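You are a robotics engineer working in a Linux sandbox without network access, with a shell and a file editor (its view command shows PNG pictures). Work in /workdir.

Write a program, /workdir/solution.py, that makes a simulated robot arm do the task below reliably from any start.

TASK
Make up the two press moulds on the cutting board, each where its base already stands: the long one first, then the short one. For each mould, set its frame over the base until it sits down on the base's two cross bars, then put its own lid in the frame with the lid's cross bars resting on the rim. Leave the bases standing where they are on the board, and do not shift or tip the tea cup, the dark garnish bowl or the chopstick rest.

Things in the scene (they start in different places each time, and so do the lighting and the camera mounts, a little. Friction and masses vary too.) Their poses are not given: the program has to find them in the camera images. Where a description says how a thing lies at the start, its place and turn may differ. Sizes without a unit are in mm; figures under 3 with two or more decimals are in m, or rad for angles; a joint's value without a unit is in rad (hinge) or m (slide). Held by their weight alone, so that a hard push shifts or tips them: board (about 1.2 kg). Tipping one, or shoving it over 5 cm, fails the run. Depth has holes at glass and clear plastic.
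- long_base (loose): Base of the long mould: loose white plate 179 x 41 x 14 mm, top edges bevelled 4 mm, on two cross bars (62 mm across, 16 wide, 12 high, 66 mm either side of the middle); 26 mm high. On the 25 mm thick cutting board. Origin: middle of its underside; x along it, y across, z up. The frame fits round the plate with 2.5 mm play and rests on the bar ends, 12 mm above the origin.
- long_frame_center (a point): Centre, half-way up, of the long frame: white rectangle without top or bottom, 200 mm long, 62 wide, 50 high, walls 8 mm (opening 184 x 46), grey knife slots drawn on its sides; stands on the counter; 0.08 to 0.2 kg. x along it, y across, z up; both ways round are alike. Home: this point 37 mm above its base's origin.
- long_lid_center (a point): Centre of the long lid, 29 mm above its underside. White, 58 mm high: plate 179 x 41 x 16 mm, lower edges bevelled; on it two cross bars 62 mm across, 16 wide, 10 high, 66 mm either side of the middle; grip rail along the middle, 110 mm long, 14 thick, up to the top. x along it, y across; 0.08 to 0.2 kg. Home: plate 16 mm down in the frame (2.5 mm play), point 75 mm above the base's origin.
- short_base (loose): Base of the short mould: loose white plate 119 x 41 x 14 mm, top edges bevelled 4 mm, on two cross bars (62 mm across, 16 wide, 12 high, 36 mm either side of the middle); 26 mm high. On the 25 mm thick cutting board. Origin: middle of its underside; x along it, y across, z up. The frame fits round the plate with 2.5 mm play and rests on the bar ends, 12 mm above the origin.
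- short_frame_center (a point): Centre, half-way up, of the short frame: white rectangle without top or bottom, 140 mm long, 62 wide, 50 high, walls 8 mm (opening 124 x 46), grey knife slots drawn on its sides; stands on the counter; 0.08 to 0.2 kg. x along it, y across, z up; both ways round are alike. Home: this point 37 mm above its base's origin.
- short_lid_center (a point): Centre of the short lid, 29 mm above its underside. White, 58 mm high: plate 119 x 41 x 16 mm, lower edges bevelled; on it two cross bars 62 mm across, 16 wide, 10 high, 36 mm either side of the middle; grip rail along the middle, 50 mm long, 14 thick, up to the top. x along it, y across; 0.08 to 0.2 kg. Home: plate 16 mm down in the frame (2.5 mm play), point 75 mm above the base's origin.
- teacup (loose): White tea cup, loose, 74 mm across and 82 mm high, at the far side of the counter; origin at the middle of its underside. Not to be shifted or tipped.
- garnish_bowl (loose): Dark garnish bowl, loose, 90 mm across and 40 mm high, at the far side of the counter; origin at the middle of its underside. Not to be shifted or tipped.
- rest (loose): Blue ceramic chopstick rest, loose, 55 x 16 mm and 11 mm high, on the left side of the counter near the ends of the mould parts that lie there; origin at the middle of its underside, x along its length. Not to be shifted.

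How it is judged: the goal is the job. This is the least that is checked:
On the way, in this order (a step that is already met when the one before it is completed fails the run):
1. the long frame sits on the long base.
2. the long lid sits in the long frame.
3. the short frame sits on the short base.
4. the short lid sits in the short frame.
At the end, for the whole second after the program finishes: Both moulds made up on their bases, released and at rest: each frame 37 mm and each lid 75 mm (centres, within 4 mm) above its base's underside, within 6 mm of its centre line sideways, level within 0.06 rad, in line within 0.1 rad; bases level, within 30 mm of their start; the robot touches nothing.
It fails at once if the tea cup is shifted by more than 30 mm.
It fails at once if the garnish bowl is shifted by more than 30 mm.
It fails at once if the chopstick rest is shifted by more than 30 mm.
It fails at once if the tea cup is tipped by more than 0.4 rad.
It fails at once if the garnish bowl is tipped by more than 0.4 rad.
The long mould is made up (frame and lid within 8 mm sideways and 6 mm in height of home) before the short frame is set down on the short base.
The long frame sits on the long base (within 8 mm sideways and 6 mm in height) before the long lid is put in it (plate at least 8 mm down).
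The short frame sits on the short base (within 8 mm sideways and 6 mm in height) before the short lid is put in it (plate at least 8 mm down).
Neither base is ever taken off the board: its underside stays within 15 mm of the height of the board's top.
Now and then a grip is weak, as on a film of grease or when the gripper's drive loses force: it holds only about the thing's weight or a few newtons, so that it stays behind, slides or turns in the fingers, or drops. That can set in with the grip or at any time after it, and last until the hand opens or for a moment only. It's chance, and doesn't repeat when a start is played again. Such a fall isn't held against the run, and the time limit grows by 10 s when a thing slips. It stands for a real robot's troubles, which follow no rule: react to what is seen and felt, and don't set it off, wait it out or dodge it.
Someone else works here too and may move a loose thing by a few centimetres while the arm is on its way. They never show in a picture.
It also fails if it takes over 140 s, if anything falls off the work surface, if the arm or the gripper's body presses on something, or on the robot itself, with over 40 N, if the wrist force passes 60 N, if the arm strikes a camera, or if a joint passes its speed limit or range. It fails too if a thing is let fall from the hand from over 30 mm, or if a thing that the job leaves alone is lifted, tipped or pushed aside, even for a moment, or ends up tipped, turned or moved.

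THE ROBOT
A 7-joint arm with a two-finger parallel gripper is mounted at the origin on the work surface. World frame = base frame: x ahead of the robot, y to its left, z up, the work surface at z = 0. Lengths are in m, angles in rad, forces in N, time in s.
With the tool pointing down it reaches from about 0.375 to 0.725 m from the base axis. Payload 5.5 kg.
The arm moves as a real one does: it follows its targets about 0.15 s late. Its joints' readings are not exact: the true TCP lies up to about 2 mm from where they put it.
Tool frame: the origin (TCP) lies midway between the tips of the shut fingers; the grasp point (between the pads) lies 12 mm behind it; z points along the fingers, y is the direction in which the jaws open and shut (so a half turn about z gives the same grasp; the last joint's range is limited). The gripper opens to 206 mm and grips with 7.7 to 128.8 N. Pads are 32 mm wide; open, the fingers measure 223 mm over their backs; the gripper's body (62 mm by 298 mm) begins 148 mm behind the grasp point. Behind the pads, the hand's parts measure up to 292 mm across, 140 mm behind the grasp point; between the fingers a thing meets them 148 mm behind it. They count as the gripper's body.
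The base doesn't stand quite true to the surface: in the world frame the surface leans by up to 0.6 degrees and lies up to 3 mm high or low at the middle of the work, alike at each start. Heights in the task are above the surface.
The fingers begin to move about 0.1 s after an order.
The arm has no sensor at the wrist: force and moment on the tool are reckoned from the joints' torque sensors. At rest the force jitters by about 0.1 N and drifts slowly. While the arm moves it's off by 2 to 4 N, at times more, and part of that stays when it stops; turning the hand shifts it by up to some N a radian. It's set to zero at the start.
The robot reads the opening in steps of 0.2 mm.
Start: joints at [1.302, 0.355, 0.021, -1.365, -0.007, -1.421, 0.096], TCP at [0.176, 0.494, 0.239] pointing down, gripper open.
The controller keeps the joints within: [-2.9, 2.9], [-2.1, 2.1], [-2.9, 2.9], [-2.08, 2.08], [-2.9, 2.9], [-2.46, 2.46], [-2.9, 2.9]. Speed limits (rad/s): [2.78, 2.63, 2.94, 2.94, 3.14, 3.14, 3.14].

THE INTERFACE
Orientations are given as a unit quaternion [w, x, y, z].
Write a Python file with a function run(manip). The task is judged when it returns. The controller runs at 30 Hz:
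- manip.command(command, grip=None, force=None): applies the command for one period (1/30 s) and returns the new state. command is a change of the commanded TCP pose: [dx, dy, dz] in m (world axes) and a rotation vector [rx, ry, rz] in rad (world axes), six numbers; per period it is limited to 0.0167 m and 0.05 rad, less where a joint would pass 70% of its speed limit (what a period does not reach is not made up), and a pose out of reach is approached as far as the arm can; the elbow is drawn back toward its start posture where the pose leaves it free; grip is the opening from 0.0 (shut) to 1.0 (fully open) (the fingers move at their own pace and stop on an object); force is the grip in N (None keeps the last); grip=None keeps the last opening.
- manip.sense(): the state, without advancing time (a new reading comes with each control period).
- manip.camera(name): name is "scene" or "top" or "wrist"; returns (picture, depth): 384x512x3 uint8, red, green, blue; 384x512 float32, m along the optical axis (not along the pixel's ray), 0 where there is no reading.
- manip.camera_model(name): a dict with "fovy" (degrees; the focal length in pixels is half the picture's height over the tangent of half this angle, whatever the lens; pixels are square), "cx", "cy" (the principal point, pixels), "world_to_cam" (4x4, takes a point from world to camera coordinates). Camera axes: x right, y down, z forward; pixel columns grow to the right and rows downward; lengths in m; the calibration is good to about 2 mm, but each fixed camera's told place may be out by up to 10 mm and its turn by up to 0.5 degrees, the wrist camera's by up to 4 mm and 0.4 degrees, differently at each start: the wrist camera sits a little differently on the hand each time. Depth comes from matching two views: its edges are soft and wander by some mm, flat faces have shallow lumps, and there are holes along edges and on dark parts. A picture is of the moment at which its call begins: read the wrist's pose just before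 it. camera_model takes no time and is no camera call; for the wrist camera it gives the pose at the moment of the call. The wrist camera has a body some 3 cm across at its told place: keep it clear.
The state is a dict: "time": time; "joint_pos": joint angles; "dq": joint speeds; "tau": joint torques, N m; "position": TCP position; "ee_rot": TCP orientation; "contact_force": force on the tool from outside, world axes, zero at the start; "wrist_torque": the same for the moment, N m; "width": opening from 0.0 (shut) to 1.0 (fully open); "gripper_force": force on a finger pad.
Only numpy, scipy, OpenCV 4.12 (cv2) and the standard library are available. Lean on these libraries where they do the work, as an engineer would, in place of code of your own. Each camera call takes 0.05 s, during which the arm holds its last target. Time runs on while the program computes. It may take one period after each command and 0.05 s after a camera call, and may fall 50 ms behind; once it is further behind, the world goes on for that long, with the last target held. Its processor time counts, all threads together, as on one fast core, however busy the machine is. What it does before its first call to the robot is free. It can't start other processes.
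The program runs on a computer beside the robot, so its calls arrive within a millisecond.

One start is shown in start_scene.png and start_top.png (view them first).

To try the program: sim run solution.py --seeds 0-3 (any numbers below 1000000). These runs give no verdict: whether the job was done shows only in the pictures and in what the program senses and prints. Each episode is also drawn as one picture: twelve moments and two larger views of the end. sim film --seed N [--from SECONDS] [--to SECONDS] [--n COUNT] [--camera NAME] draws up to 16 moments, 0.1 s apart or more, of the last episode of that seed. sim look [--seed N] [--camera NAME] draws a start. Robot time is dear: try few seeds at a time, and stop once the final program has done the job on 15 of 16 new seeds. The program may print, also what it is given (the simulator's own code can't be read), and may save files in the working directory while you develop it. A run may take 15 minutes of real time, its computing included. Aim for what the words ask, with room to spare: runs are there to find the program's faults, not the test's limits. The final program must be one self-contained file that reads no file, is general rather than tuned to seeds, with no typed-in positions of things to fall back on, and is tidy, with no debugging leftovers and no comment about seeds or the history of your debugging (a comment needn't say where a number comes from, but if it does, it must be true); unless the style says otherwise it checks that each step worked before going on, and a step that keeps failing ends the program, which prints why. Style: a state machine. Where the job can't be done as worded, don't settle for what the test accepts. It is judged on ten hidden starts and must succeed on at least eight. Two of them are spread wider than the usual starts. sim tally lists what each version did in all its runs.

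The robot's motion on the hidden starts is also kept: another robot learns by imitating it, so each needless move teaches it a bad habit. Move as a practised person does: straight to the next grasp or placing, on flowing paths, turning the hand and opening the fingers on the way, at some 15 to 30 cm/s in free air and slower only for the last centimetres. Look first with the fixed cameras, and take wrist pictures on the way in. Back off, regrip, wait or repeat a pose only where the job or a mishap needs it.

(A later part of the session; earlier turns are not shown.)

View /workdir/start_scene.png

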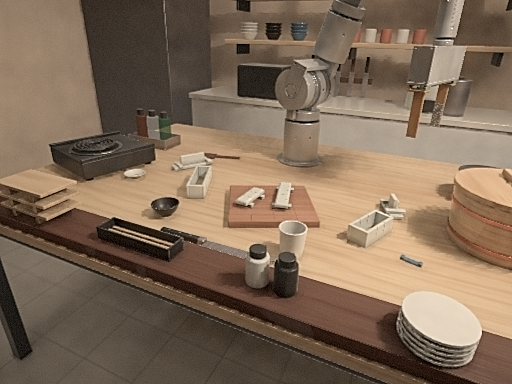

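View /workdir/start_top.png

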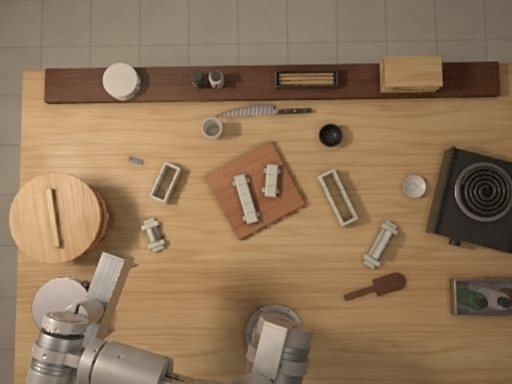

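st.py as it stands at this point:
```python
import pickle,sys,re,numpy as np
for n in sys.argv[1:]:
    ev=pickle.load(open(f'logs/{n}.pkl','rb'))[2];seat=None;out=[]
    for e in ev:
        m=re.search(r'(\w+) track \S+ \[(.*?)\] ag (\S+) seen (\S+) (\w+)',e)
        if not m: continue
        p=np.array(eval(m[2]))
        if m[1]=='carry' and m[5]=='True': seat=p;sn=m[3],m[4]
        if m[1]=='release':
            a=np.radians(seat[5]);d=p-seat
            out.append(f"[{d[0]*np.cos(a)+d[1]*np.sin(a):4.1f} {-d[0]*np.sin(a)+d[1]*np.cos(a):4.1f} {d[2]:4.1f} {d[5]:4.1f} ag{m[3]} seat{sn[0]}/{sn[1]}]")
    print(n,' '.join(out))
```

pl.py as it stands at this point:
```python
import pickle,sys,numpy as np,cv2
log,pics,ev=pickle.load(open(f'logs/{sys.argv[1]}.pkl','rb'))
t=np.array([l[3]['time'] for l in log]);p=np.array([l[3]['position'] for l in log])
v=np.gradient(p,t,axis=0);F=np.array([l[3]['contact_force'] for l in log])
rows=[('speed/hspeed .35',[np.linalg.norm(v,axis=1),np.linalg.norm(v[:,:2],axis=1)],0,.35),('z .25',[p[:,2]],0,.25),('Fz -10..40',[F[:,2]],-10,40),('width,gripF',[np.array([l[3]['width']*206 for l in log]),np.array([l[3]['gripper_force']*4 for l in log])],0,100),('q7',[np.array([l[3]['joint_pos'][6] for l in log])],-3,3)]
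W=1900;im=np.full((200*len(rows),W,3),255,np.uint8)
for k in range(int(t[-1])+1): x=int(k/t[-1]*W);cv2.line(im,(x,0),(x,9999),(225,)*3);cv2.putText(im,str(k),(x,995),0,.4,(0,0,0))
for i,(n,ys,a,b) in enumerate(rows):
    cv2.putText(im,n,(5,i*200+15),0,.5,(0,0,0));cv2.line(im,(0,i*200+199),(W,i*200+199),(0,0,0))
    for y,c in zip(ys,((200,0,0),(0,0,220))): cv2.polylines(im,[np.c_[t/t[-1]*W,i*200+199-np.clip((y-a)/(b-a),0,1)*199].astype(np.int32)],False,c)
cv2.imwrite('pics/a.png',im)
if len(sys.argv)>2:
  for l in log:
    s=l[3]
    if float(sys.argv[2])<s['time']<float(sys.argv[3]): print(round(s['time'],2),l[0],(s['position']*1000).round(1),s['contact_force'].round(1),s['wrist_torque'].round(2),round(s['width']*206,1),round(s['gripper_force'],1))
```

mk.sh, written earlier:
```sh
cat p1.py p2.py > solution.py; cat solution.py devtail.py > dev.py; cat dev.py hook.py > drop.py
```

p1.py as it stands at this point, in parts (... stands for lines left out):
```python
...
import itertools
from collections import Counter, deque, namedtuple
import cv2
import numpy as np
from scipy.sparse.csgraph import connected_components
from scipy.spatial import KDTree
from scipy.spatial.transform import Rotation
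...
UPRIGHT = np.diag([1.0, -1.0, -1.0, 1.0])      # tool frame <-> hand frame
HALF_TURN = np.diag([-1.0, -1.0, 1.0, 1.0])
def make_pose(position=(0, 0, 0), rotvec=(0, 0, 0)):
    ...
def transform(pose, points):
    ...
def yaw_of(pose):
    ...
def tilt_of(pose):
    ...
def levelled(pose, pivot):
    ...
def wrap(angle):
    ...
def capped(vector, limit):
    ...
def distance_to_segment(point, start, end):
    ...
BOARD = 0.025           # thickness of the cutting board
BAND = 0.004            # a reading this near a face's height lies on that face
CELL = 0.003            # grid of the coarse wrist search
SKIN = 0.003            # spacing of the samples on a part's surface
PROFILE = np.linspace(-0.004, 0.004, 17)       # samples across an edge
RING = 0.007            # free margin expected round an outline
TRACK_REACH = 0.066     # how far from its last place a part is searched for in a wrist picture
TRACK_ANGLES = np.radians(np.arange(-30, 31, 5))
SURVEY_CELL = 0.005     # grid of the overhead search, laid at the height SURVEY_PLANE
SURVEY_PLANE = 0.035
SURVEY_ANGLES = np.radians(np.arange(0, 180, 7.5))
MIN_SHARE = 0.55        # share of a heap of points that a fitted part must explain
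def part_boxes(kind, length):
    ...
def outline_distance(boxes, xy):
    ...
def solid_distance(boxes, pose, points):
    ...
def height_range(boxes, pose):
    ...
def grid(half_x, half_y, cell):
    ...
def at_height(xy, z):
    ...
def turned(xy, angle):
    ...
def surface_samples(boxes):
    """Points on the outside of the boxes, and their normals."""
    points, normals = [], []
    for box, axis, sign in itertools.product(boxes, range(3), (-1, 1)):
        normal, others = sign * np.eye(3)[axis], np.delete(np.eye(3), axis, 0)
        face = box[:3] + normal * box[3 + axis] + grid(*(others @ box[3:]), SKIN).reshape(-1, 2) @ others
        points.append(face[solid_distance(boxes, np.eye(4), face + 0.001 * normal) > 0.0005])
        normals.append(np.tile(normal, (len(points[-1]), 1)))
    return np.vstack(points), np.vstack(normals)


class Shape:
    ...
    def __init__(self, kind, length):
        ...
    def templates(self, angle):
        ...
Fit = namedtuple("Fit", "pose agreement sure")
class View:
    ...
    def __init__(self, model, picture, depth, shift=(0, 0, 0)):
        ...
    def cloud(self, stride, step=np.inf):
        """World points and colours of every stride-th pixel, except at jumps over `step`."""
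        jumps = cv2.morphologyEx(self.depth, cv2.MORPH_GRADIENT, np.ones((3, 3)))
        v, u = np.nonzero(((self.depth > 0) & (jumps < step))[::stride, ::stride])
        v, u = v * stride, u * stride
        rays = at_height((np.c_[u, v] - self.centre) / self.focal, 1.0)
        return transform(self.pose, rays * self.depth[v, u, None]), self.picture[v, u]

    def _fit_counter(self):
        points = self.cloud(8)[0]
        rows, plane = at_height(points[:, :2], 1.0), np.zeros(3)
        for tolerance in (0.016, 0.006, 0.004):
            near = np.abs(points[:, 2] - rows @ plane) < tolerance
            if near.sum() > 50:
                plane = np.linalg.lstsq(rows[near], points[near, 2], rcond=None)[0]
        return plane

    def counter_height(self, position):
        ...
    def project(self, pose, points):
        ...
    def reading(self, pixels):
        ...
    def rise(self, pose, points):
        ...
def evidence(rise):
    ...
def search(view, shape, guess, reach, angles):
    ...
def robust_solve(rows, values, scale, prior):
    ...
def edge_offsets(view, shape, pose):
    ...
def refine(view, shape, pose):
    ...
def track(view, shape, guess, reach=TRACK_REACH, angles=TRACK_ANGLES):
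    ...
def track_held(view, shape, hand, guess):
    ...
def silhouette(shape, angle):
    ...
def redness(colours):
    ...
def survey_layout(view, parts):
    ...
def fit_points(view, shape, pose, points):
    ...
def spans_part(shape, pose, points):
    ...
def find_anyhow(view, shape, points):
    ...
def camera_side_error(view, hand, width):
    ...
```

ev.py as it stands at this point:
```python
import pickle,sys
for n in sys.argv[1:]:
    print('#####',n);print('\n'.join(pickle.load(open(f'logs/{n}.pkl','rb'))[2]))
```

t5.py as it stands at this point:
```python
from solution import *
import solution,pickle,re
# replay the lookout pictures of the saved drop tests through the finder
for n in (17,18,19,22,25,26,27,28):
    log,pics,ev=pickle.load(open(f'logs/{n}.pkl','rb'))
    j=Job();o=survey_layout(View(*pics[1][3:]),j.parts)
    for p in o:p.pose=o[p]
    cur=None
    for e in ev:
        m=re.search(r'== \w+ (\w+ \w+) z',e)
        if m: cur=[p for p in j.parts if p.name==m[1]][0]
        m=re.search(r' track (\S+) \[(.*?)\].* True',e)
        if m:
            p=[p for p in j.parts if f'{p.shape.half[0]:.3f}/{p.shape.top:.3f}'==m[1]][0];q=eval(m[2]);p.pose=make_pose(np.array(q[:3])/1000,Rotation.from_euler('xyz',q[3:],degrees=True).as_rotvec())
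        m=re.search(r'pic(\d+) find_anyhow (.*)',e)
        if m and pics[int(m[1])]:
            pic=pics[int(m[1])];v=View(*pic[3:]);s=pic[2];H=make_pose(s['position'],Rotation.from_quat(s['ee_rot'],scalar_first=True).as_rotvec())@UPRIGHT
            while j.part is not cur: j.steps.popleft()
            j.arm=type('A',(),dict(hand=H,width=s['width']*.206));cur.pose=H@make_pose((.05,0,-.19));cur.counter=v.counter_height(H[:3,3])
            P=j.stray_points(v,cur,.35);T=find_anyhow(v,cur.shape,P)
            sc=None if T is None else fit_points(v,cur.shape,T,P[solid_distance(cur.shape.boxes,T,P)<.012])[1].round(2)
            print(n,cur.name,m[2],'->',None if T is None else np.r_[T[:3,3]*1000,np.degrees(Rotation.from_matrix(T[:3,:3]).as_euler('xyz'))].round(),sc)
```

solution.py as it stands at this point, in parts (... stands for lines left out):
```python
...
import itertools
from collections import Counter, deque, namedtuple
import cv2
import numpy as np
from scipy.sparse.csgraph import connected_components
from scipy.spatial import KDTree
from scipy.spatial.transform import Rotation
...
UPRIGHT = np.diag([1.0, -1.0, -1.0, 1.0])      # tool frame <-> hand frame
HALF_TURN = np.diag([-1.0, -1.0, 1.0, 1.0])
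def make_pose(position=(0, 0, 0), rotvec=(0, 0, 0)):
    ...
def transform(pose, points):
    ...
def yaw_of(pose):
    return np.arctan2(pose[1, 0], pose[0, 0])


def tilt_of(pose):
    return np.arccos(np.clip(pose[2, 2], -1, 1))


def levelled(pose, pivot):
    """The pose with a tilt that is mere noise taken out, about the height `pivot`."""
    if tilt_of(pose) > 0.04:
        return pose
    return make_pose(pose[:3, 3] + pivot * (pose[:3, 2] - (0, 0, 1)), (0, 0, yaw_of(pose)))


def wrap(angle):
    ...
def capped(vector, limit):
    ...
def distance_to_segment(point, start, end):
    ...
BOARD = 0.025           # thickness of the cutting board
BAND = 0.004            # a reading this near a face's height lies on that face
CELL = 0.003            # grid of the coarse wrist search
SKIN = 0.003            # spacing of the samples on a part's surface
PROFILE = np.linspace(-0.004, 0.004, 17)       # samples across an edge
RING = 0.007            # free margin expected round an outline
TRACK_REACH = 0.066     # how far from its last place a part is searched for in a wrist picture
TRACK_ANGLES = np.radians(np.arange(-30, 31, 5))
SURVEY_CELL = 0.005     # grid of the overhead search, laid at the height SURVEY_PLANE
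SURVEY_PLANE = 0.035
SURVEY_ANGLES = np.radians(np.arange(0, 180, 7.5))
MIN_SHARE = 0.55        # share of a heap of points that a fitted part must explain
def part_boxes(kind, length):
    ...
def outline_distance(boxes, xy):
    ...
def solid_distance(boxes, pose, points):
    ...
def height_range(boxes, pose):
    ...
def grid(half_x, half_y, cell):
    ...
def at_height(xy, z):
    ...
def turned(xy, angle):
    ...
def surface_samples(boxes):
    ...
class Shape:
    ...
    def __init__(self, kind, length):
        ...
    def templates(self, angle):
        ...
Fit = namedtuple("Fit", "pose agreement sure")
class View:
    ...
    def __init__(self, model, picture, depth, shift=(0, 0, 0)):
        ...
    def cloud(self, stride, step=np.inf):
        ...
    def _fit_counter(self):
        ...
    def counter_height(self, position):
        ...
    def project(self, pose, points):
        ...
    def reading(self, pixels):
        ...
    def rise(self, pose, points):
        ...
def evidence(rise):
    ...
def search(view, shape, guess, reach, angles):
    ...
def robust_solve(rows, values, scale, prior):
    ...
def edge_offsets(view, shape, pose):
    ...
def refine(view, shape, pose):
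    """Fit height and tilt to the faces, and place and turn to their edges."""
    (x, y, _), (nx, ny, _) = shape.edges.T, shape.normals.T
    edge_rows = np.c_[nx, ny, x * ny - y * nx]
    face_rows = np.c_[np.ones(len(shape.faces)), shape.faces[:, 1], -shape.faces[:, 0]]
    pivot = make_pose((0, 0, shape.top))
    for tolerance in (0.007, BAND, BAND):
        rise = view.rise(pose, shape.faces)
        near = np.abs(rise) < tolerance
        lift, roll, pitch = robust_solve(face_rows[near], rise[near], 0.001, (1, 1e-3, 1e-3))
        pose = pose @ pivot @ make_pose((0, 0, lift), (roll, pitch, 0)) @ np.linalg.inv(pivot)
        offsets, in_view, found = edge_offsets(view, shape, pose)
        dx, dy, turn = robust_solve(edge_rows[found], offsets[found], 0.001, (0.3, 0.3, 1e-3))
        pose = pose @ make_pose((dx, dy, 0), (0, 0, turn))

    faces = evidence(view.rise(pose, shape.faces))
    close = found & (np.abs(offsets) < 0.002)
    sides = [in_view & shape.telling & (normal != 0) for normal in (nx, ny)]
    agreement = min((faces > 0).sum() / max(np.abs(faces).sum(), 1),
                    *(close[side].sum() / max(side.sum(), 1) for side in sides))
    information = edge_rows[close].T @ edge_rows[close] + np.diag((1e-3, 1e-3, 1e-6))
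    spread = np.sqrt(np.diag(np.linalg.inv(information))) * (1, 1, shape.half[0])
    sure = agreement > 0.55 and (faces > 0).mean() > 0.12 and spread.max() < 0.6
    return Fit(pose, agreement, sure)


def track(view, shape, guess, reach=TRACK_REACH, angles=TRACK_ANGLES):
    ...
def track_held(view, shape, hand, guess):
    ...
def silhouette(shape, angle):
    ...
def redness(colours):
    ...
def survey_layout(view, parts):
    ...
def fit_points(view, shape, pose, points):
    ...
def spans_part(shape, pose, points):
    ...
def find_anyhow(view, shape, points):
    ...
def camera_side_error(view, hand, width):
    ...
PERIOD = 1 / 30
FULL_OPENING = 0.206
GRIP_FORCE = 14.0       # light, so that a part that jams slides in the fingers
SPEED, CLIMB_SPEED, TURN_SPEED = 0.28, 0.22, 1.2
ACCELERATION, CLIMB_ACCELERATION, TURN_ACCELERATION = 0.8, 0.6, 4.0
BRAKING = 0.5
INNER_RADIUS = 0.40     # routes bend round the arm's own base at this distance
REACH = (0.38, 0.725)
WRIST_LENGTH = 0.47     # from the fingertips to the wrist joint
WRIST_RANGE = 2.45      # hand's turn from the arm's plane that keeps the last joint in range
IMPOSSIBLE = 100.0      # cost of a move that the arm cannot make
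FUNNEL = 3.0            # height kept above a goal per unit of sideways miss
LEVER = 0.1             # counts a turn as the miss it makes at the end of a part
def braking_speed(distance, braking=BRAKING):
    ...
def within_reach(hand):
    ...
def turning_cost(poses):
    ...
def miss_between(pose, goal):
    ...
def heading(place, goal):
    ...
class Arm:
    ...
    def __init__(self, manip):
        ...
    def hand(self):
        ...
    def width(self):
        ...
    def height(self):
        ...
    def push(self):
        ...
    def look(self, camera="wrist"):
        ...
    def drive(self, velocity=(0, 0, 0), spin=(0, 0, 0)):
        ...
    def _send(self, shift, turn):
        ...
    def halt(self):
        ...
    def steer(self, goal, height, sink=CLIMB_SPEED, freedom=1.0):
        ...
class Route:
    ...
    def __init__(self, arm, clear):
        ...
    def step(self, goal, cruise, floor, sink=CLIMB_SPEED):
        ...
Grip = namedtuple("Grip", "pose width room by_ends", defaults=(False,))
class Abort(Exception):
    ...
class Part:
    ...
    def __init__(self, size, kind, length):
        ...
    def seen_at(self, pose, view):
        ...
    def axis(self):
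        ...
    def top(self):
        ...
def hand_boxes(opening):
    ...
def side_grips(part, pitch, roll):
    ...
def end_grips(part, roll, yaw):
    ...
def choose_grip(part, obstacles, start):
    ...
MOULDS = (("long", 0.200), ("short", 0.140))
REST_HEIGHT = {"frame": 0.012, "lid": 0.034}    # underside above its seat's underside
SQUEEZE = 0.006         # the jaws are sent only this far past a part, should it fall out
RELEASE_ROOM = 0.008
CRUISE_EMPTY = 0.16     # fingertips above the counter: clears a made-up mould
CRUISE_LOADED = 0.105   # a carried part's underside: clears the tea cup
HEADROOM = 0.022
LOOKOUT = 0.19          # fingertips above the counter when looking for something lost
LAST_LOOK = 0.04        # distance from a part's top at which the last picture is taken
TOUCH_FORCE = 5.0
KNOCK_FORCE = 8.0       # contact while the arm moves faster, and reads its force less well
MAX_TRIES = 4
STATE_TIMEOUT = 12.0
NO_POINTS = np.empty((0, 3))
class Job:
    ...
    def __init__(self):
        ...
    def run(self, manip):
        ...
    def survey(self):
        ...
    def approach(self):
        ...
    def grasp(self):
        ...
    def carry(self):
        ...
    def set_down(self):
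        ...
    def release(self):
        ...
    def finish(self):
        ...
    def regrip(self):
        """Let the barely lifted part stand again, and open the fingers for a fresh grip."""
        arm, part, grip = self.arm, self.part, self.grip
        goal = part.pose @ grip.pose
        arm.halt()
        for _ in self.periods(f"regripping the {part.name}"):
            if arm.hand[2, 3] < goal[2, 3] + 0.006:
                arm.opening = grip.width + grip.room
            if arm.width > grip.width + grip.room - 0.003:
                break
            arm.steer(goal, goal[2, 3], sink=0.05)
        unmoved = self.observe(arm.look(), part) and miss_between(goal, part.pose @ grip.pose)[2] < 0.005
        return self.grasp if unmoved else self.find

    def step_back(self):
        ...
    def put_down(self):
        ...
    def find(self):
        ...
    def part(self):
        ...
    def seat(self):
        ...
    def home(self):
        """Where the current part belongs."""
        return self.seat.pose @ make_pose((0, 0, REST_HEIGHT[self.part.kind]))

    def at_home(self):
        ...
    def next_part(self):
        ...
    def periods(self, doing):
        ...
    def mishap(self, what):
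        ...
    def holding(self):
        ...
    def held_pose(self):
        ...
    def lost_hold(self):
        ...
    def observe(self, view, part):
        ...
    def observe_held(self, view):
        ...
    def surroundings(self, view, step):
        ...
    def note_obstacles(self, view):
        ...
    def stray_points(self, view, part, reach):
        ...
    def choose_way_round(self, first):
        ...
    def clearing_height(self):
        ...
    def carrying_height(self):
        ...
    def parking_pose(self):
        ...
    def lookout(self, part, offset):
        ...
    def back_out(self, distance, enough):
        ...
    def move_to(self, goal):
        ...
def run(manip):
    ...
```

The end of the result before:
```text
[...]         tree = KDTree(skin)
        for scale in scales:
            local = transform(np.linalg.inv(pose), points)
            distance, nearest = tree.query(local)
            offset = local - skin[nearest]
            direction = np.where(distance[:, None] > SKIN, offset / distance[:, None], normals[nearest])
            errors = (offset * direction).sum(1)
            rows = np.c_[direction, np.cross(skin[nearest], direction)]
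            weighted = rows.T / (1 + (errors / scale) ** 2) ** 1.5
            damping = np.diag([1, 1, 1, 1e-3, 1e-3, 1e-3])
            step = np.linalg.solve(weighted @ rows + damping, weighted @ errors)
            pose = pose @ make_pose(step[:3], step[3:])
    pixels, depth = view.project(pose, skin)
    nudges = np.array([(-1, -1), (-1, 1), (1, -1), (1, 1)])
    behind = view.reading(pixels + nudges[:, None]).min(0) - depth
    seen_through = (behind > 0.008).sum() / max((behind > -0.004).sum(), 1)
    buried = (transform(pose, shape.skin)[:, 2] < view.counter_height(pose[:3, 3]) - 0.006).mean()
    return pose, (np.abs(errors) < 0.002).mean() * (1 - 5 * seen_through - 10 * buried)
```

```bash
cd /workdir; python3 - <<'E'
s=open('p1.py').read()
def rep(a,b):
    global s
    assert s.count(a)==1,(s.count(a),a)
    s=s.replace(a,b)
rep('''        rows, plane = at_height(points[:, :2], 1.0), np.zeros(3)
        for tolerance in (0.016, 0.006, 0.004):
''','''        low = points[np.abs(points[:, 2]) < 0.02, 2]
        rows, plane = at_height(points[:, :2], 1.0), np.array([0, 0, np.median(low) if len(low) else 0])
        for tolerance in (0.011, 0.006, 0.004):
''')
rep('''    def _fit_counter(self):
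''','''    def _fit_counter(self):
        """The counter's plane as this picture shows it: z = a x + b y + c."""
''')
rep('''        face = box[:3] + normal * box[3 + axis] + grid(*(others @ box[3:]), SKIN).reshape(-1, 2) @ others
''','''        spread = grid(*(others @ box[3:]), SKIN).reshape(-1, 2) @ others
        face = box[:3] + normal * box[3 + axis] + spread
''')
open('p1.py','w').write(s)
s=open('p2.py').read()
rep('''        unmoved = self.observe(arm.look(), part) and miss_between(goal, part.pose @ grip.pose)[2] < 0.005
        return self.grasp if unmoved else self.find
''','''        seen = self.observe(arm.look(), part)
        return self.grasp if seen and miss_between(goal, part.pose @ grip.pose)[2] < 0.005 else self.find
''')
rep("return self.grasp if seen and miss_between(goal, part.pose @ grip.pose)[2] < 0.005 else self.find","moved = miss_between(goal, part.pose @ grip.pose)[2] > 0.005\n        return self.grasp if seen and not moved else self.find")
open('p2.py','w').write(s)
E
sh mk.sh; for n in 7 9 10 11 12 17 18 19 21 22 25 26 27 28; do : > logs/$n.pkl; done; sim run dev.py --seeds 107,108,113,118 2>&1 | tail -30
```

```text
seed 107: ran (32.84 s, 0.34 s of it while the program computed)
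  peaks (forces smoothed over 0.04 s; joint_speed as a share of its limit): {'wrist_N': 17.43, 'joint_speed': 0.34}
  printed:
    both moulds are made up
    log 35
seed 108: ran (32.13 s, 0.37 s of it while the program computed)
  peaks (forces smoothed over 0.04 s; joint_speed as a share of its limit): {'wrist_N': 17.19, 'joint_speed': 0.33}; upsets: ['long_frame was moved 27 mm at 1.7 s']
  printed:
    both moulds are made up
    log 34
seed 113: ran (39.11 s, 0.33 s of it while the program computed)
  peaks (forces smoothed over 0.04 s; joint_speed as a share of its limit): {'wrist_N': 28.39, 'joint_speed': 0.42}
  printed:
    14.7 s, long lid: it does not sit at home
    18.9 s, long lid: it does not sit at home
    both moulds are made up
    log 36
seed 118: ran (29.47 s, 0.31 s of it while the program computed)
  peaks (forces smoothed over 0.04 s; joint_speed as a share of its limit): {'wrist_N': 22.66, 'joint_speed': 0.49}; upsets: ['long_frame was moved 15 mm at 1.3 s']
  printed:
    both moulds are made up
    log 33
seed 107 drawn, picture: /workdir/pics/film_46_107.png
seed 108 drawn, picture: /workdir/pics/film_46_108.png
seed 113 drawn, picture: /workdir/pics/film_46_113.png
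seed 118 drawn, picture: /workdir/pics/film_46_118.png
4 run
```

```bash
cd /workdir; python3 ev.py 36 | sed -n '/^1[1-9]\./,/^24\./p' | cut -c1-150; python3 ev.py 33 34 35 36 | grep -E "###|False|choose"|cut -c1-150; python3 st.py 33 34 35 36; python3 pl.py 35
```

View /workdir/pics/a.png

```text
11.06 == carry long lid z 28.9 w 14.0 f 14.0
11.66 pic10 carry track_held 0.090/0.058 [2.3, -0.2, -32.9, 0.2, -0.4, 0.0] ag 0.87 seen 0 True hand [ 601. -375.   94.]
12.34 pic11 carry track_held 0.090/0.058 [2.4, 0.2, -33.0, -0.1, -0.5, -0.6] ag 0.90 seen 0 True hand [ 511. -269.  138.]
12.34 pic11 carry track 0.100/0.050 [438.9, -172.9, 31.1, -0.3, -0.7, 5.7] ag 0.96 seen 0 True hand [ 511. -269.  138.]
12.96 pic12 carry track_held 0.090/0.058 [2.5, 0.2, -33.0, -0.1, -0.5, -0.5] ag 0.91 seen 0 True hand [ 440. -181.  138.]
12.96 pic12 carry track 0.100/0.050 [439.1, -176.5, 34.3, -4.4, -0.8, 6.0] ag 0.90 seen 0 True hand [ 440. -181.  138.]
13.57 == set_down long lid z 123.0 w 14.0 f 14.0
14.38 == release long lid z 102.1 w 14.0 f 14.0
14.74 pic13 release track 0.090/0.058 [437.1, -172.0, 66.5, -0.3, -0.3, 6.5] ag 0.99 seen 0 True hand [ 434. -171.  102.]
14.74 == find long lid z 102.2 w 21.9 f 0.0
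15.03 pic14 find track 0.090/0.058 [437.0, -172.0, 66.7, -0.4, -0.3, 6.5] ag 1.00 seen 0 True hand [ 436. -170.  129.]
15.03 == approach long lid z 128.6 w 21.9 f 0.0
15.28 pic15 approach track 0.090/0.058 [437.3, -172.0, 66.7, -0.1, -0.4, 6.7] ag 0.98 seen 0 True hand [ 433. -168.  137.]
16.16 == grasp long lid z 106.9 w 36.0 f 0.0
16.62 == carry long lid z 99.2 w 14.0 f 14.0
16.96 pic16 carry track_held 0.090/0.058 [0.6, -0.4, -32.8, -0.5, -0.3, 0.0] ag 0.90 seen 0 True hand [ 436. -170.  113.]
16.96 pic16 carry track 0.100/0.050 [437.3, -171.6, 32.4, -0.1, -0.4, 6.1] ag 0.97 seen 0 True hand [ 436. -170.  113.]
17.21 pic17 carry track_held 0.090/0.058 [0.6, -0.3, -32.9, -1.0, -0.3, -0.4] ag 0.90 seen 0 True hand [ 441. -169.  135.]
17.21 pic17 carry track 0.100/0.050 [437.2, -170.2, 34.0, 2.9, -0.5, 6.7] ag 0.92 seen 0 True hand [ 441. -169.  135.]
17.76 == set_down long lid z 123.1 w 14.0 f 14.0
18.52 == release long lid z 101.8 w 14.0 f 14.0
18.86 pic18 release track 0.090/0.058 [437.4, -173.7, 66.2, -0.8, -0.4, 7.7] ag 0.98 seen 0 True hand [ 436. -173.  101.]
18.86 == find long lid z 101.4 w 21.9 f 0.0
19.11 pic19 find track 0.090/0.058 [437.5, -173.2, 66.3, -0.4, -0.4, 7.1] ag 1.00 seen 0 True hand [ 437. -172.  118.]
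19.11 == approach long lid z 118.1 w 21.9 f 0.0
19.49 pic20 approach track 0.090/0.058 [436.9, -173.1, 66.4, 0.4, -0.3, 7.3] ag 0.98 seen 0 True hand [ 435. -176.  136.]
20.31 == grasp long lid z 107.2 w 36.0 f 0.0
20.77 == carry long lid z 99.1 w 14.0 f 14.0
21.14 pic21 carry track_held 0.090/0.058 [1.4, -0.5, -32.6, -0.4, -0.2, 0.3] ag 0.88 seen 0 True hand [ 436. -171.  117.]
21.14 pic21 carry track 0.100/0.050 [437.0, -172.3, 32.1, -0.3, -0.6, 6.4] ag 0.98 seen 0 True hand [ 436. -171.  117.]
21.56 == set_down long lid z 124.4 w 14.0 f 14.0
22.32 == release long lid z 99.9 w 14.0 f 14.0
22.66 pic22 release track 0.090/0.058 [436.2, -172.9, 66.4, -0.6, -0.2, 6.4] ag 0.98 seen 0 True hand [ 435. -172.  100.]
22.66 == approach short frame z 99.6 w 21.9 f 0.0
23.84 pic23 approach track 0.070/0.050 [507.9, -470.9, -3.9, -0.3, -0.5, -11.2] ag 0.77 seen 0 True hand [ 490. -362.  165.]
24.59 pic24 approach track 0.070/0.050 [507.3, -471.4, -4.7, -0.3, -0.4, -11.0] ag 0.98 seen 0 True hand [ 509. -468.  112.]
##### 33
25.27 pic23 carry track 0.070/0.050 [523.4, 93.7, 31.0, 0.0, 0.0, -97.8] ag 0.00 seen 0 False hand [509.  -1. 184.]
25.42 pic24 carry track 0.070/0.050 [523.3, 95.0, 31.6, -1.4, 1.7, -98.5] ag 0.86 seen 0 False hand [516.  34. 184.]
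25.60 pic25 carry track 0.070/0.050 [523.0, 94.3, 30.8, -0.2, 0.6, -97.0] ag 0.00 seen 0 False hand [519.  58. 184.]
##### 34
##### 35
20.32 pic17 carry track 0.060/0.026 [594.9, -3.4, 17.5, 1.5, -1.3, -53.0] ag 0.00 seen 0 False hand [ 580. -128.  173.]
20.51 pic18 carry track 0.060/0.026 [596.4, -4.0, 17.7, -1.1, 2.3, -50.0] ag 0.00 seen 0 False hand [584. -85. 173.]
##### 36
33 [-0.1  0.9 11.9 -0.1 ag0.98 seat0.82/0] [ 0.2 -1.0 34.4  0.8 ag0.99 seat0.98/0] [-0.5 -0.1 11.7  0.1 ag0.99 seat0.87/0] [-0.7 -2.1 33.6  1.2 ag1.00 seat0.93/0]
34 [-0.1  0.5 11.2  0.2 ag0.98 seat0.80/0] [ 0.1  0.0 34.4  0.8 ag0.97 seat0.98/0] [ 0.3  0.2 11.0 -0.1 ag0.98 seat0.82/0] [ 0.4  1.0 32.8  0.4 ag0.91 seat0.94/0]
35 [ 0.2  0.7 11.7 -0.4 ag0.96 seat0.78/0] [-0.4 -0.0 34.4  0.7 ag0.98 seat0.97/0] [-0.5 -0.1 11.8 -0.2 ag0.97 seat0.76/0] [-0.4 -0.1 34.2  0.8 ag0.81 seat0.97/0]
36 [ 0.7  1.9 11.1 -0.1 ag0.98 seat0.70/0] [-1.5  4.7 32.2  0.5 ag0.99 seat0.90/0] [-0.2 -3.5 32.2  1.0 ag0.98 seat0.92/0] [-0.9 -0.5 34.3  0.0 ag0.98 seat0.98/0] [-0.6  0.5 11.5 -0.6 ag0.96 seat0.82/0] [-0.6 -0.2 33.5  1.3 ag0.96 seat0.95/0]
```

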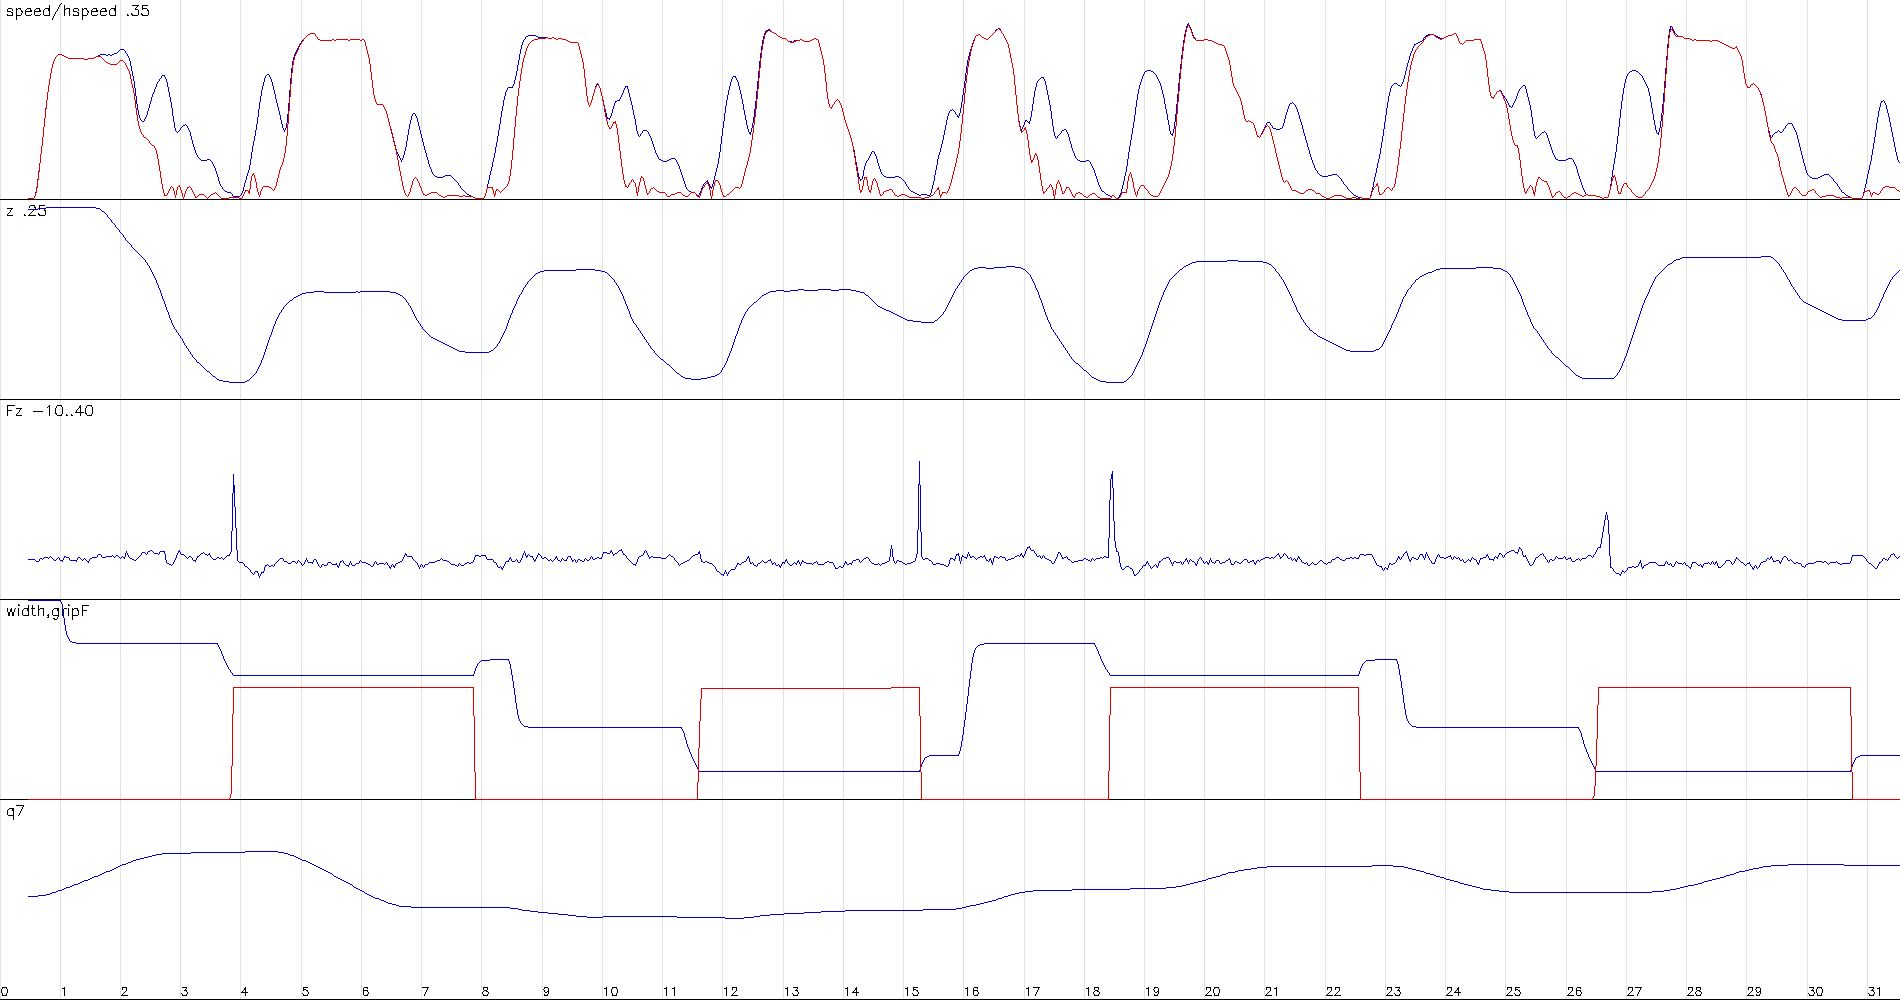

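```bash
cd /workdir; python3 - <<'E'
s=open('p1.py').read()
def rep(a,b):
    global s
    assert s.count(a)==1,(s.count(a),a)
    s=s.replace(a,b)
rep("0.001, (1, 1e-3, 1e-3))","0.001, (0.01, 0.015, 0.015))")
rep('''def levelled(pose, pivot):
    """The pose with a tilt that is mere noise taken out, about the height `pivot`."""
    if tilt_of(pose) > 0.04:''','''def levelled(pose, pivot, noise=0.04):
    """The pose with a tilt that is mere noise taken out, about the height `pivot`."""
    if tilt_of(pose) > noise:''')
open('p1.py','w').write(s)
s=open('p2.py').read()
rep('''        """Where the current part belongs."""
        return self.seat.pose @ make_pose((0, 0, REST_HEIGHT[self.part.kind]))
''','''        """Where the current part belongs. Its seat stands level, whatever a part view suggests."""
        seat = levelled(self.seat.pose, self.seat.shape.top, noise=np.inf)
        return seat @ make_pose((0, 0, REST_HEIGHT[self.part.kind]))
''')
s=s.replace("whatever a part view suggests","whatever a glimpse suggests")
open('p2.py','w').write(s)
E
sh mk.sh; cat > t9.py <<'E'
from solution import *
import pickle,re
j=Job()
for n in (36,33,35):
    log,pics,ev=pickle.load(open(f'logs/{n}.pkl','rb'));last={}
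    for e in ev:
        m=re.search(r'pic(\d+) (\w+) track (\S+) \[(.*?)\].* True',e)
        if not m or not pics[int(m[1])]: continue
        p=[p for p in j.parts if f'{p.shape.half[0]:.3f}/{p.shape.top:.3f}'==m[3]][0];q=eval(m[4])
        T=levelled(make_pose(np.array(q[:3])/1000,Rotation.from_euler('xyz',q[3:],degrees=True).as_rotvec()),p.shape.top,9)
        if m[2]=='carry' and p.kind=='frame':
            f=track(View(*pics[int(m[1])][3:],),p.shape,last[p]);L=levelled(f.pose,.05,9)
            print(n,m[1],q,np.r_[L[:3,3]*1000,np.degrees(Rotation.from_matrix(f.pose[:3,:3]).as_euler('xyz'))].round(1).tolist(),f.sure)
        last[p]=T
E
python3 t9.py; awk 'length>104' solution.py; sed -n '/^class Job/,$p' solution.py | sed -n 1,330p
```

```text
33 11 (553.0, -45.1, 30.6, -0.3, -0.4, -14.0) [552.8, -44.1, 30.6, -0.2, -0.3, -14.0] True
33 12 (553.2, -44.0, 30.6, 0.2, -0.3, -14.5) [553.0, -43.3, 30.7, -0.2, -0.5, -14.6] True
33 26 (525.5, 94.0, 31.2, 2.0, -0.1, -98.3) [524.5, 94.1, 30.5, 0.4, -0.2, -98.2] True
35 11 (478.0, -76.5, 30.3, 0.1, -0.6, 8.8) [477.9, -77.6, 30.3, 0.1, -0.6, 8.8] True
35 12 (476.2, -77.3, 30.2, -0.1, -0.6, 9.1) [475.8, -78.4, 30.2, -0.1, -0.6, 9.1] True
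35 25 (592.2, 12.8, 31.1, 0.4, -0.6, -51.9) [590.8, 12.4, 31.2, 0.3, -0.6, -52.0] True
35 26 (594.1, 13.0, 31.1, 0.8, -0.6, -52.0) [592.4, 12.2, 31.5, 0.3, -0.4, -51.8] True
class Job:
    """The state machine. Each state is a method that returns the next state.

    survey, then for each part: approach -> grasp -> carry -> set_down -> release; finish.
    After a mishap: regrip, step_back, put_down, find.
    """

    def __init__(self):
        self.parts, self.steps = [], deque()
        for size, length in MOULDS:
            base, frame, lid = (Part(size, kind, length) for kind in ("base", "frame", "lid"))
            self.parts += [base, frame, lid]
            self.steps += [(frame, base), (lid, frame)]
        self.arm = None
        self.grip = None
        self.in_hand = None     # pose of the held part in the hand's frame
        self.obstacles = NO_POINTS
        self.mishaps = Counter()

    def run(self, manip):
        self.arm = Arm(manip)
        state = self.survey
        while state:
            state = state()

    # -- the usual states

    def survey(self):
        """Find the parts with the overhead camera, and check the wrist camera against the pads."""
        arm = self.arm
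        arm.camera_shift = -camera_side_error(arm.look(), arm.hand, arm.width)
        for attempt in range(3):
            if attempt:     # the hand may be in the way: swing it further from the work
                self.move_to(make_pose(rotvec=(0, 0, 0.2 * np.sign(arm.target[1, 3]))) @ arm.target)
            for part, pose in survey_layout(arm.look("top"), self.parts).items():
                part.pose = pose
            missing = [part.name for part in self.parts if part.pose is None]
            if not missing:
                return self.approach
        raise Abort("the overhead camera does not show the " + ", ".join(missing))

    def approach(self):
        """Bring the open fingers round the part, correcting by wrist pictures on the way in."""
        arm, part = self.arm, self.part
        self.choose_way_round(part)
        self.grip = choose_grip(part, self.obstacles, arm.target)
        route = Route(arm, self.clearing_height())
        next_look = 0.19        # distance still to go at which the next picture is due
        lined_up = False
        for _ in self.periods(f"reaching for the {part.name}"):
            grasp, top = part.pose @ self.grip.pose, part.top()
            above = arm.height - grasp[2, 3]
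            goal = grasp @ make_pose((0, 0, np.clip(above / grasp[2, 2], 0, 0.08)))
            miss = miss_between(arm.target, goal)[2]
            way = miss + max(arm.height - top, 0)
            if route.freedom == 1:
                arm.opening = self.grip.width + self.grip.room
                if way < next_look:
                    view = arm.look()
                    seen = self.observe(view, part)
                    if seen:
                        self.note_obstacles(view)
                        self.grip = choose_grip(part, self.obstacles, arm.target)
                    if way > LAST_LOOK:
                        next_look = LAST_LOOK if seen else max(way - 0.05, LAST_LOOK)
                    elif seen:
                        next_look = 0
                    else:
                        self.mishap("it is not where it was")
                        return self.find
                    continue
            if above < 0.002 and miss < 0.002:
                return self.grasp
            if arm.hand[2, 3] < top + 0.01 and arm.push > KNOCK_FORCE:
                arm.halt()
                self.mishap("the fingers ran into something")
                return self.find
            lined_up = lined_up or (not next_look and miss < 0.004)
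            creep = 0.07 if tilt_of(grasp) < 0.1 else 0.03
            route.step(goal, max(part.counter + CRUISE_EMPTY, top + 0.03),
                       grasp[2, 3] if lined_up else top + 0.012,
                       sink=creep + braking_speed(arm.height - top - 0.012, 0.35))

    def grasp(self):
        """Close gently, and check that the pads hold the part."""
        arm, part, grip = self.arm, self.part, self.grip
        goal = part.pose @ grip.pose
        height, widths = goal[2, 3], deque(maxlen=3)
        for _ in self.periods(f"gripping the {part.name}"):
            slack = arm.opening - grip.width
            arm.opening = max(arm.opening - np.clip(slack / 4, 0.0018, 0.005), grip.width - SQUEEZE)
            if slack < 0.008:   # the lift sets in early, so that the pads do not press the part down
                height = min(height + 0.0003, goal[2, 3] + 0.003)
            arm.steer(goal, height)
            widths.append(arm.width)
            if slack < -0.004 and np.ptp(widths) < 0.0003:
                break
        if not self.holding() or arm.width > grip.width + grip.room - 0.003:
            self.mishap("the grip missed")
            return self.find
        self.in_hand = np.linalg.inv(arm.hand) @ part.pose
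        self.obstacles = NO_POINTS
        if part.first_place is None:
            part.first_place = make_pose((*part.pose[:2, 3], part.counter), (0, 0, yaw_of(part.pose)))
        if grip.by_ends:
            self.mishap("it has to be stood upright in the clear first")
            return self.put_down
        return self.carry

    def carry(self):
        """Take the part over its seat, watching both, and bring it down to the seat's top."""
        arm, part, seat = self.arm, self.part, self.seat
        self.choose_way_round(seat)
        cruise = self.carrying_height()
        route = Route(arm, arm.height + max(cruise - part.pose[2, 3] - 0.048, 0.01))
        looks = deque((np.inf, 0.09, 0.003))    # misses at which pictures are due
        seat_seen = False
        for _ in self.periods(f"carrying the {part.name}"):
            if not self.holding():
                return self.lost_hold()
            barely_lifted = route.freedom == 0 and self.held_pose()[2, 3] < part.pose[2, 3] + 0.008
            if barely_lifted and arm.pad_forces[-1] < 0.6 * GRIP_FORCE:
                self.mishap("the grip feels weak")
                return self.regrip
            goal = self.home() @ np.linalg.inv(self.in_hand)
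            miss = miss_between(arm.target, goal)[2]
            under_way = route.freedom == 1 and (np.linalg.norm(arm.velocity[:2]) > 0.12 or miss < 0.05)
            if looks and miss < looks[0] and under_way:
                looks = deque(mark for mark in looks if mark <= miss)
                view = arm.look()
                held_seen = self.observe_held(view)
                if miss < 0.1:
                    if self.observe(view, seat):
                        seat_seen = True
                    elif miss > 0.03:
                        looks.appendleft(miss - 0.025)
                askew = tilt_of(self.in_hand) > 0.3 or not within_reach(goal)
                if askew or not (looks or held_seen):
                    self.mishap("it is not held square")
                    return self.put_down
                if not (looks or seat_seen):
                    self.mishap("its seat is hidden")
                    return self.step_back
                continue
            entry = goal[2, 3] + seat.shape.top - REST_HEIGHT[part.kind]
            lined_up = not looks and miss_between(arm.hand, goal)[2] < 0.003
            if lined_up and arm.height < entry + 0.006:
                return self.set_down
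            hang = -height_range(part.shape.boxes, self.in_hand)[0]
            route.step(goal, cruise + hang, goal[2, 3] if lined_up else entry + 0.004,
                       sink=0.04 + braking_speed(arm.height - entry - 0.006, 0.2))

    def set_down(self):
        """Lower the part into its seat, feeling for a catch."""
        arm = self.arm
        goal = self.home() @ np.linalg.inv(self.in_hand)
        for _ in self.periods(f"setting down the {self.part.name}"):
            short = arm.hand[2, 3] - goal[2, 3]
            if arm.push > TOUCH_FORCE:
                arm.halt()
                if short < 0.004:
                    return self.release
                self.part.pose = self.held_pose()
                return self.carry if self.mishap("it caught on its seat") % 2 else self.put_down
            if not self.holding():
                return self.lost_hold()
            if short < 0.0012:
                return self.release
            arm.steer(goal, goal[2, 3],
                      sink=np.clip(braking_speed(arm.height - goal[2, 3], 0.15), 0.01, 0.04))

    def release(self):
        """Open, and check on the way up that the part sits at home."""
        arm, part = self.arm, self.part
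        arm.opening = self.grip.width + RELEASE_ROOM
        for _ in self.periods("opening the fingers"):
            arm.drive()
            if arm.width > self.grip.width + 0.002:
                break
        part.pose, part.counter = self.home(), self.seat.counter
        self.back_out(0.08, part.top() - 0.012)
        if self.observe(arm.look(), part) and self.at_home():
            return self.next_part()
        self.mishap("it does not sit at home")
        return self.find

    def finish(self):
        """Lift the hand clear of the moulds."""
        clear = self.clearing_height() + 0.04
        self.back_out(clear - self.arm.height + 0.001, clear)
        print("both moulds are made up")

    # -- the states after a mishap

    def regrip(self):
        """Let the barely lifted part stand again, and open the fingers for a fresh grip."""
        arm, part, grip = self.arm, self.part, self.grip
        goal = part.pose @ grip.pose
        arm.halt()
        for _ in self.periods(f"regripping the {part.name}"):
            if arm.hand[2, 3] < goal[2, 3] + 0.006:
                arm.opening = grip.width + grip.room
            if arm.width > grip.width + grip.room - 0.003:
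                break
            arm.steer(goal, goal[2, 3], sink=0.05)
        seen = self.observe(arm.look(), part)
        moved = miss_between(goal, part.pose @ grip.pose)[2] > 0.005
        return self.grasp if seen and not moved else self.find

    def step_back(self):
        """Move the held part aside, so that the way in shows its seat again."""
        side = 0.11 * (-1) ** sum(self.mishaps.values())
        self.move_to(self.lookout(self.seat, (-0.03, side)))
        self.observe(self.arm.look(), self.seat)
        self.part.pose = self.held_pose()
        return self.carry

    def put_down(self):
        """Set the part, as upright as the hand can lean, on the free spot it first came from."""
        arm, part = self.arm, self.part
        goal, cruise = self.parking_pose(), part.counter + LOOKOUT
        route = Route(arm, min(cruise - 0.04, arm.height + 0.07))
        for _ in self.periods(f"putting down the {part.name}"):
            if not self.holding():
                return self.lost_hold()
            above = arm.hand[2, 3] - goal[2, 3]
            arrived = route.freedom == 1 and miss_between(arm.target, goal)[2] < 0.005
            if arrived and above < 0.045 and (arm.push > KNOCK_FORCE or above < -0.005):
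                arm.halt()
                part.pose = self.held_pose()
                return self.find
            route.step(goal, cruise, goal[2, 3] - 0.008 if arrived else cruise - 0.06,
                       sink=0.035 + braking_speed(arm.height - goal[2, 3] - 0.05))

    def find(self):
        """Open the hand and look for the part: first from here, then from above its last place."""
        arm, part = self.arm, self.part
        arm.opening = min(max(arm.opening, self.grip.width + RELEASE_ROOM), FULL_OPENING)
        for _ in self.periods("stopping"):
            arm.drive()
            if not arm.velocity.any() and arm.width > arm.opening - 0.003:
                break
        if tilt_of(arm.target) > 0.1:
            self.back_out(0.08, arm.height + 0.04)
        found = tilt_of(part.pose) < 0.1 and self.observe(arm.look(), part)
        for offset, reach in (((-0.05, 0.0), 0.15), ((-0.12, 0.07), 0.35), ((-0.04, -0.08), 0.35)):
            if found:
                break
            self.move_to(self.lookout(part, offset))
            view = arm.look()
            for other in self.parts:
                if other is not part:
                    self.observe(view, other)
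            pose = find_anyhow(view, part.shape, self.stray_points(view, part, reach))
            found = pose is not None
            if found:
                part.seen_at(pose, view)
                self.observe(view, part)
                self.obstacles = NO_POINTS
                self.note_obstacles(view)
        if not found:
            raise Abort(f"the {part.name} is nowhere to be seen")
        return self.next_part() if self.at_home() else self.approach

    # -- progress

    @property
    def part(self):
        return self.steps[0][0]

    @property
    def seat(self):
        return self.steps[0][1]

    def home(self):
        """Where the current part belongs. Its seat stands level, whatever a glimpse suggests."""
        seat = levelled(self.seat.pose, self.seat.shape.top, noise=np.inf)
        return seat @ make_pose((0, 0, REST_HEIGHT[self.part.kind]))

    def at_home(self):
        error = np.linalg.inv(self.home()) @ self.part.pose
        error[2, 3] -= self.part.counter - self.seat.counter
        return ((np.abs(error[:3, 3]) < (0.01, 0.01, 0.0035)).all()
                and tilt_of(error) < 0.04 and abs(error[1, 0]) < 0.09)

    def next_part(self):
        self.steps.popleft()
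        self.obstacles = NO_POINTS
        return self.approach if self.steps else self.finish

    def periods(self, doing):
        """Loop guard: one turn per control period, for a limited time."""
        deadline = self.arm.state["time"] + STATE_TIMEOUT
        while self.arm.state["time"] < deadline:
            yield
        raise Abort(f"timed out while {doing}")

    def mishap(self, what):
        """Count a failed step, and give up on one that keeps failing."""
        message = f"{self.part.name}: {what}"
        print(f"{self.arm.state['time']:.1f} s, {message}")
        self.mishaps[message] += 1
        if self.mishaps[message] > MAX_TRIES:
            raise Abort(f"{message}, again and again")
        return self.mishaps[message]

    def holding(self):
        return self.arm.width > self.grip.width - SQUEEZE / 2 and max(self.arm.pad_forces) > 0.2

    def held_pose(self):
        return self.arm.hand @ self.in_hand

    def lost_hold(self):
        """The part has fallen into its seat, stayed where it stood, or fallen below the hand."""
        self.mishap("it slipped from the fingers")
        arm, held, part = self.arm, self.held_pose(), self.part
        arm.opening = self.grip.width + min(self.grip.room, RELEASE_ROOM)
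        if arm.velocity[2] < 0:     # the fingers must not come down on it
            arm.halt()
        if miss_between(held, self.home())[2] < 0.01:
            part.pose, part.counter = self.home(), self.seat.counter
        elif miss_between(held, part.pose)[2] > 0.01:
            part.pose = make_pose((*held[:2, 3], part.counter), (0, 0, yaw_of(held)))
        return self.find

    # -- seeing

    def observe(self, view, part):
        """Update a part's pose from a wrist picture; say whether it was found."""
        guess = make_pose((0, 0, view.counter_height(part.pose[:3, 3]) - part.counter)) @ part.pose
```

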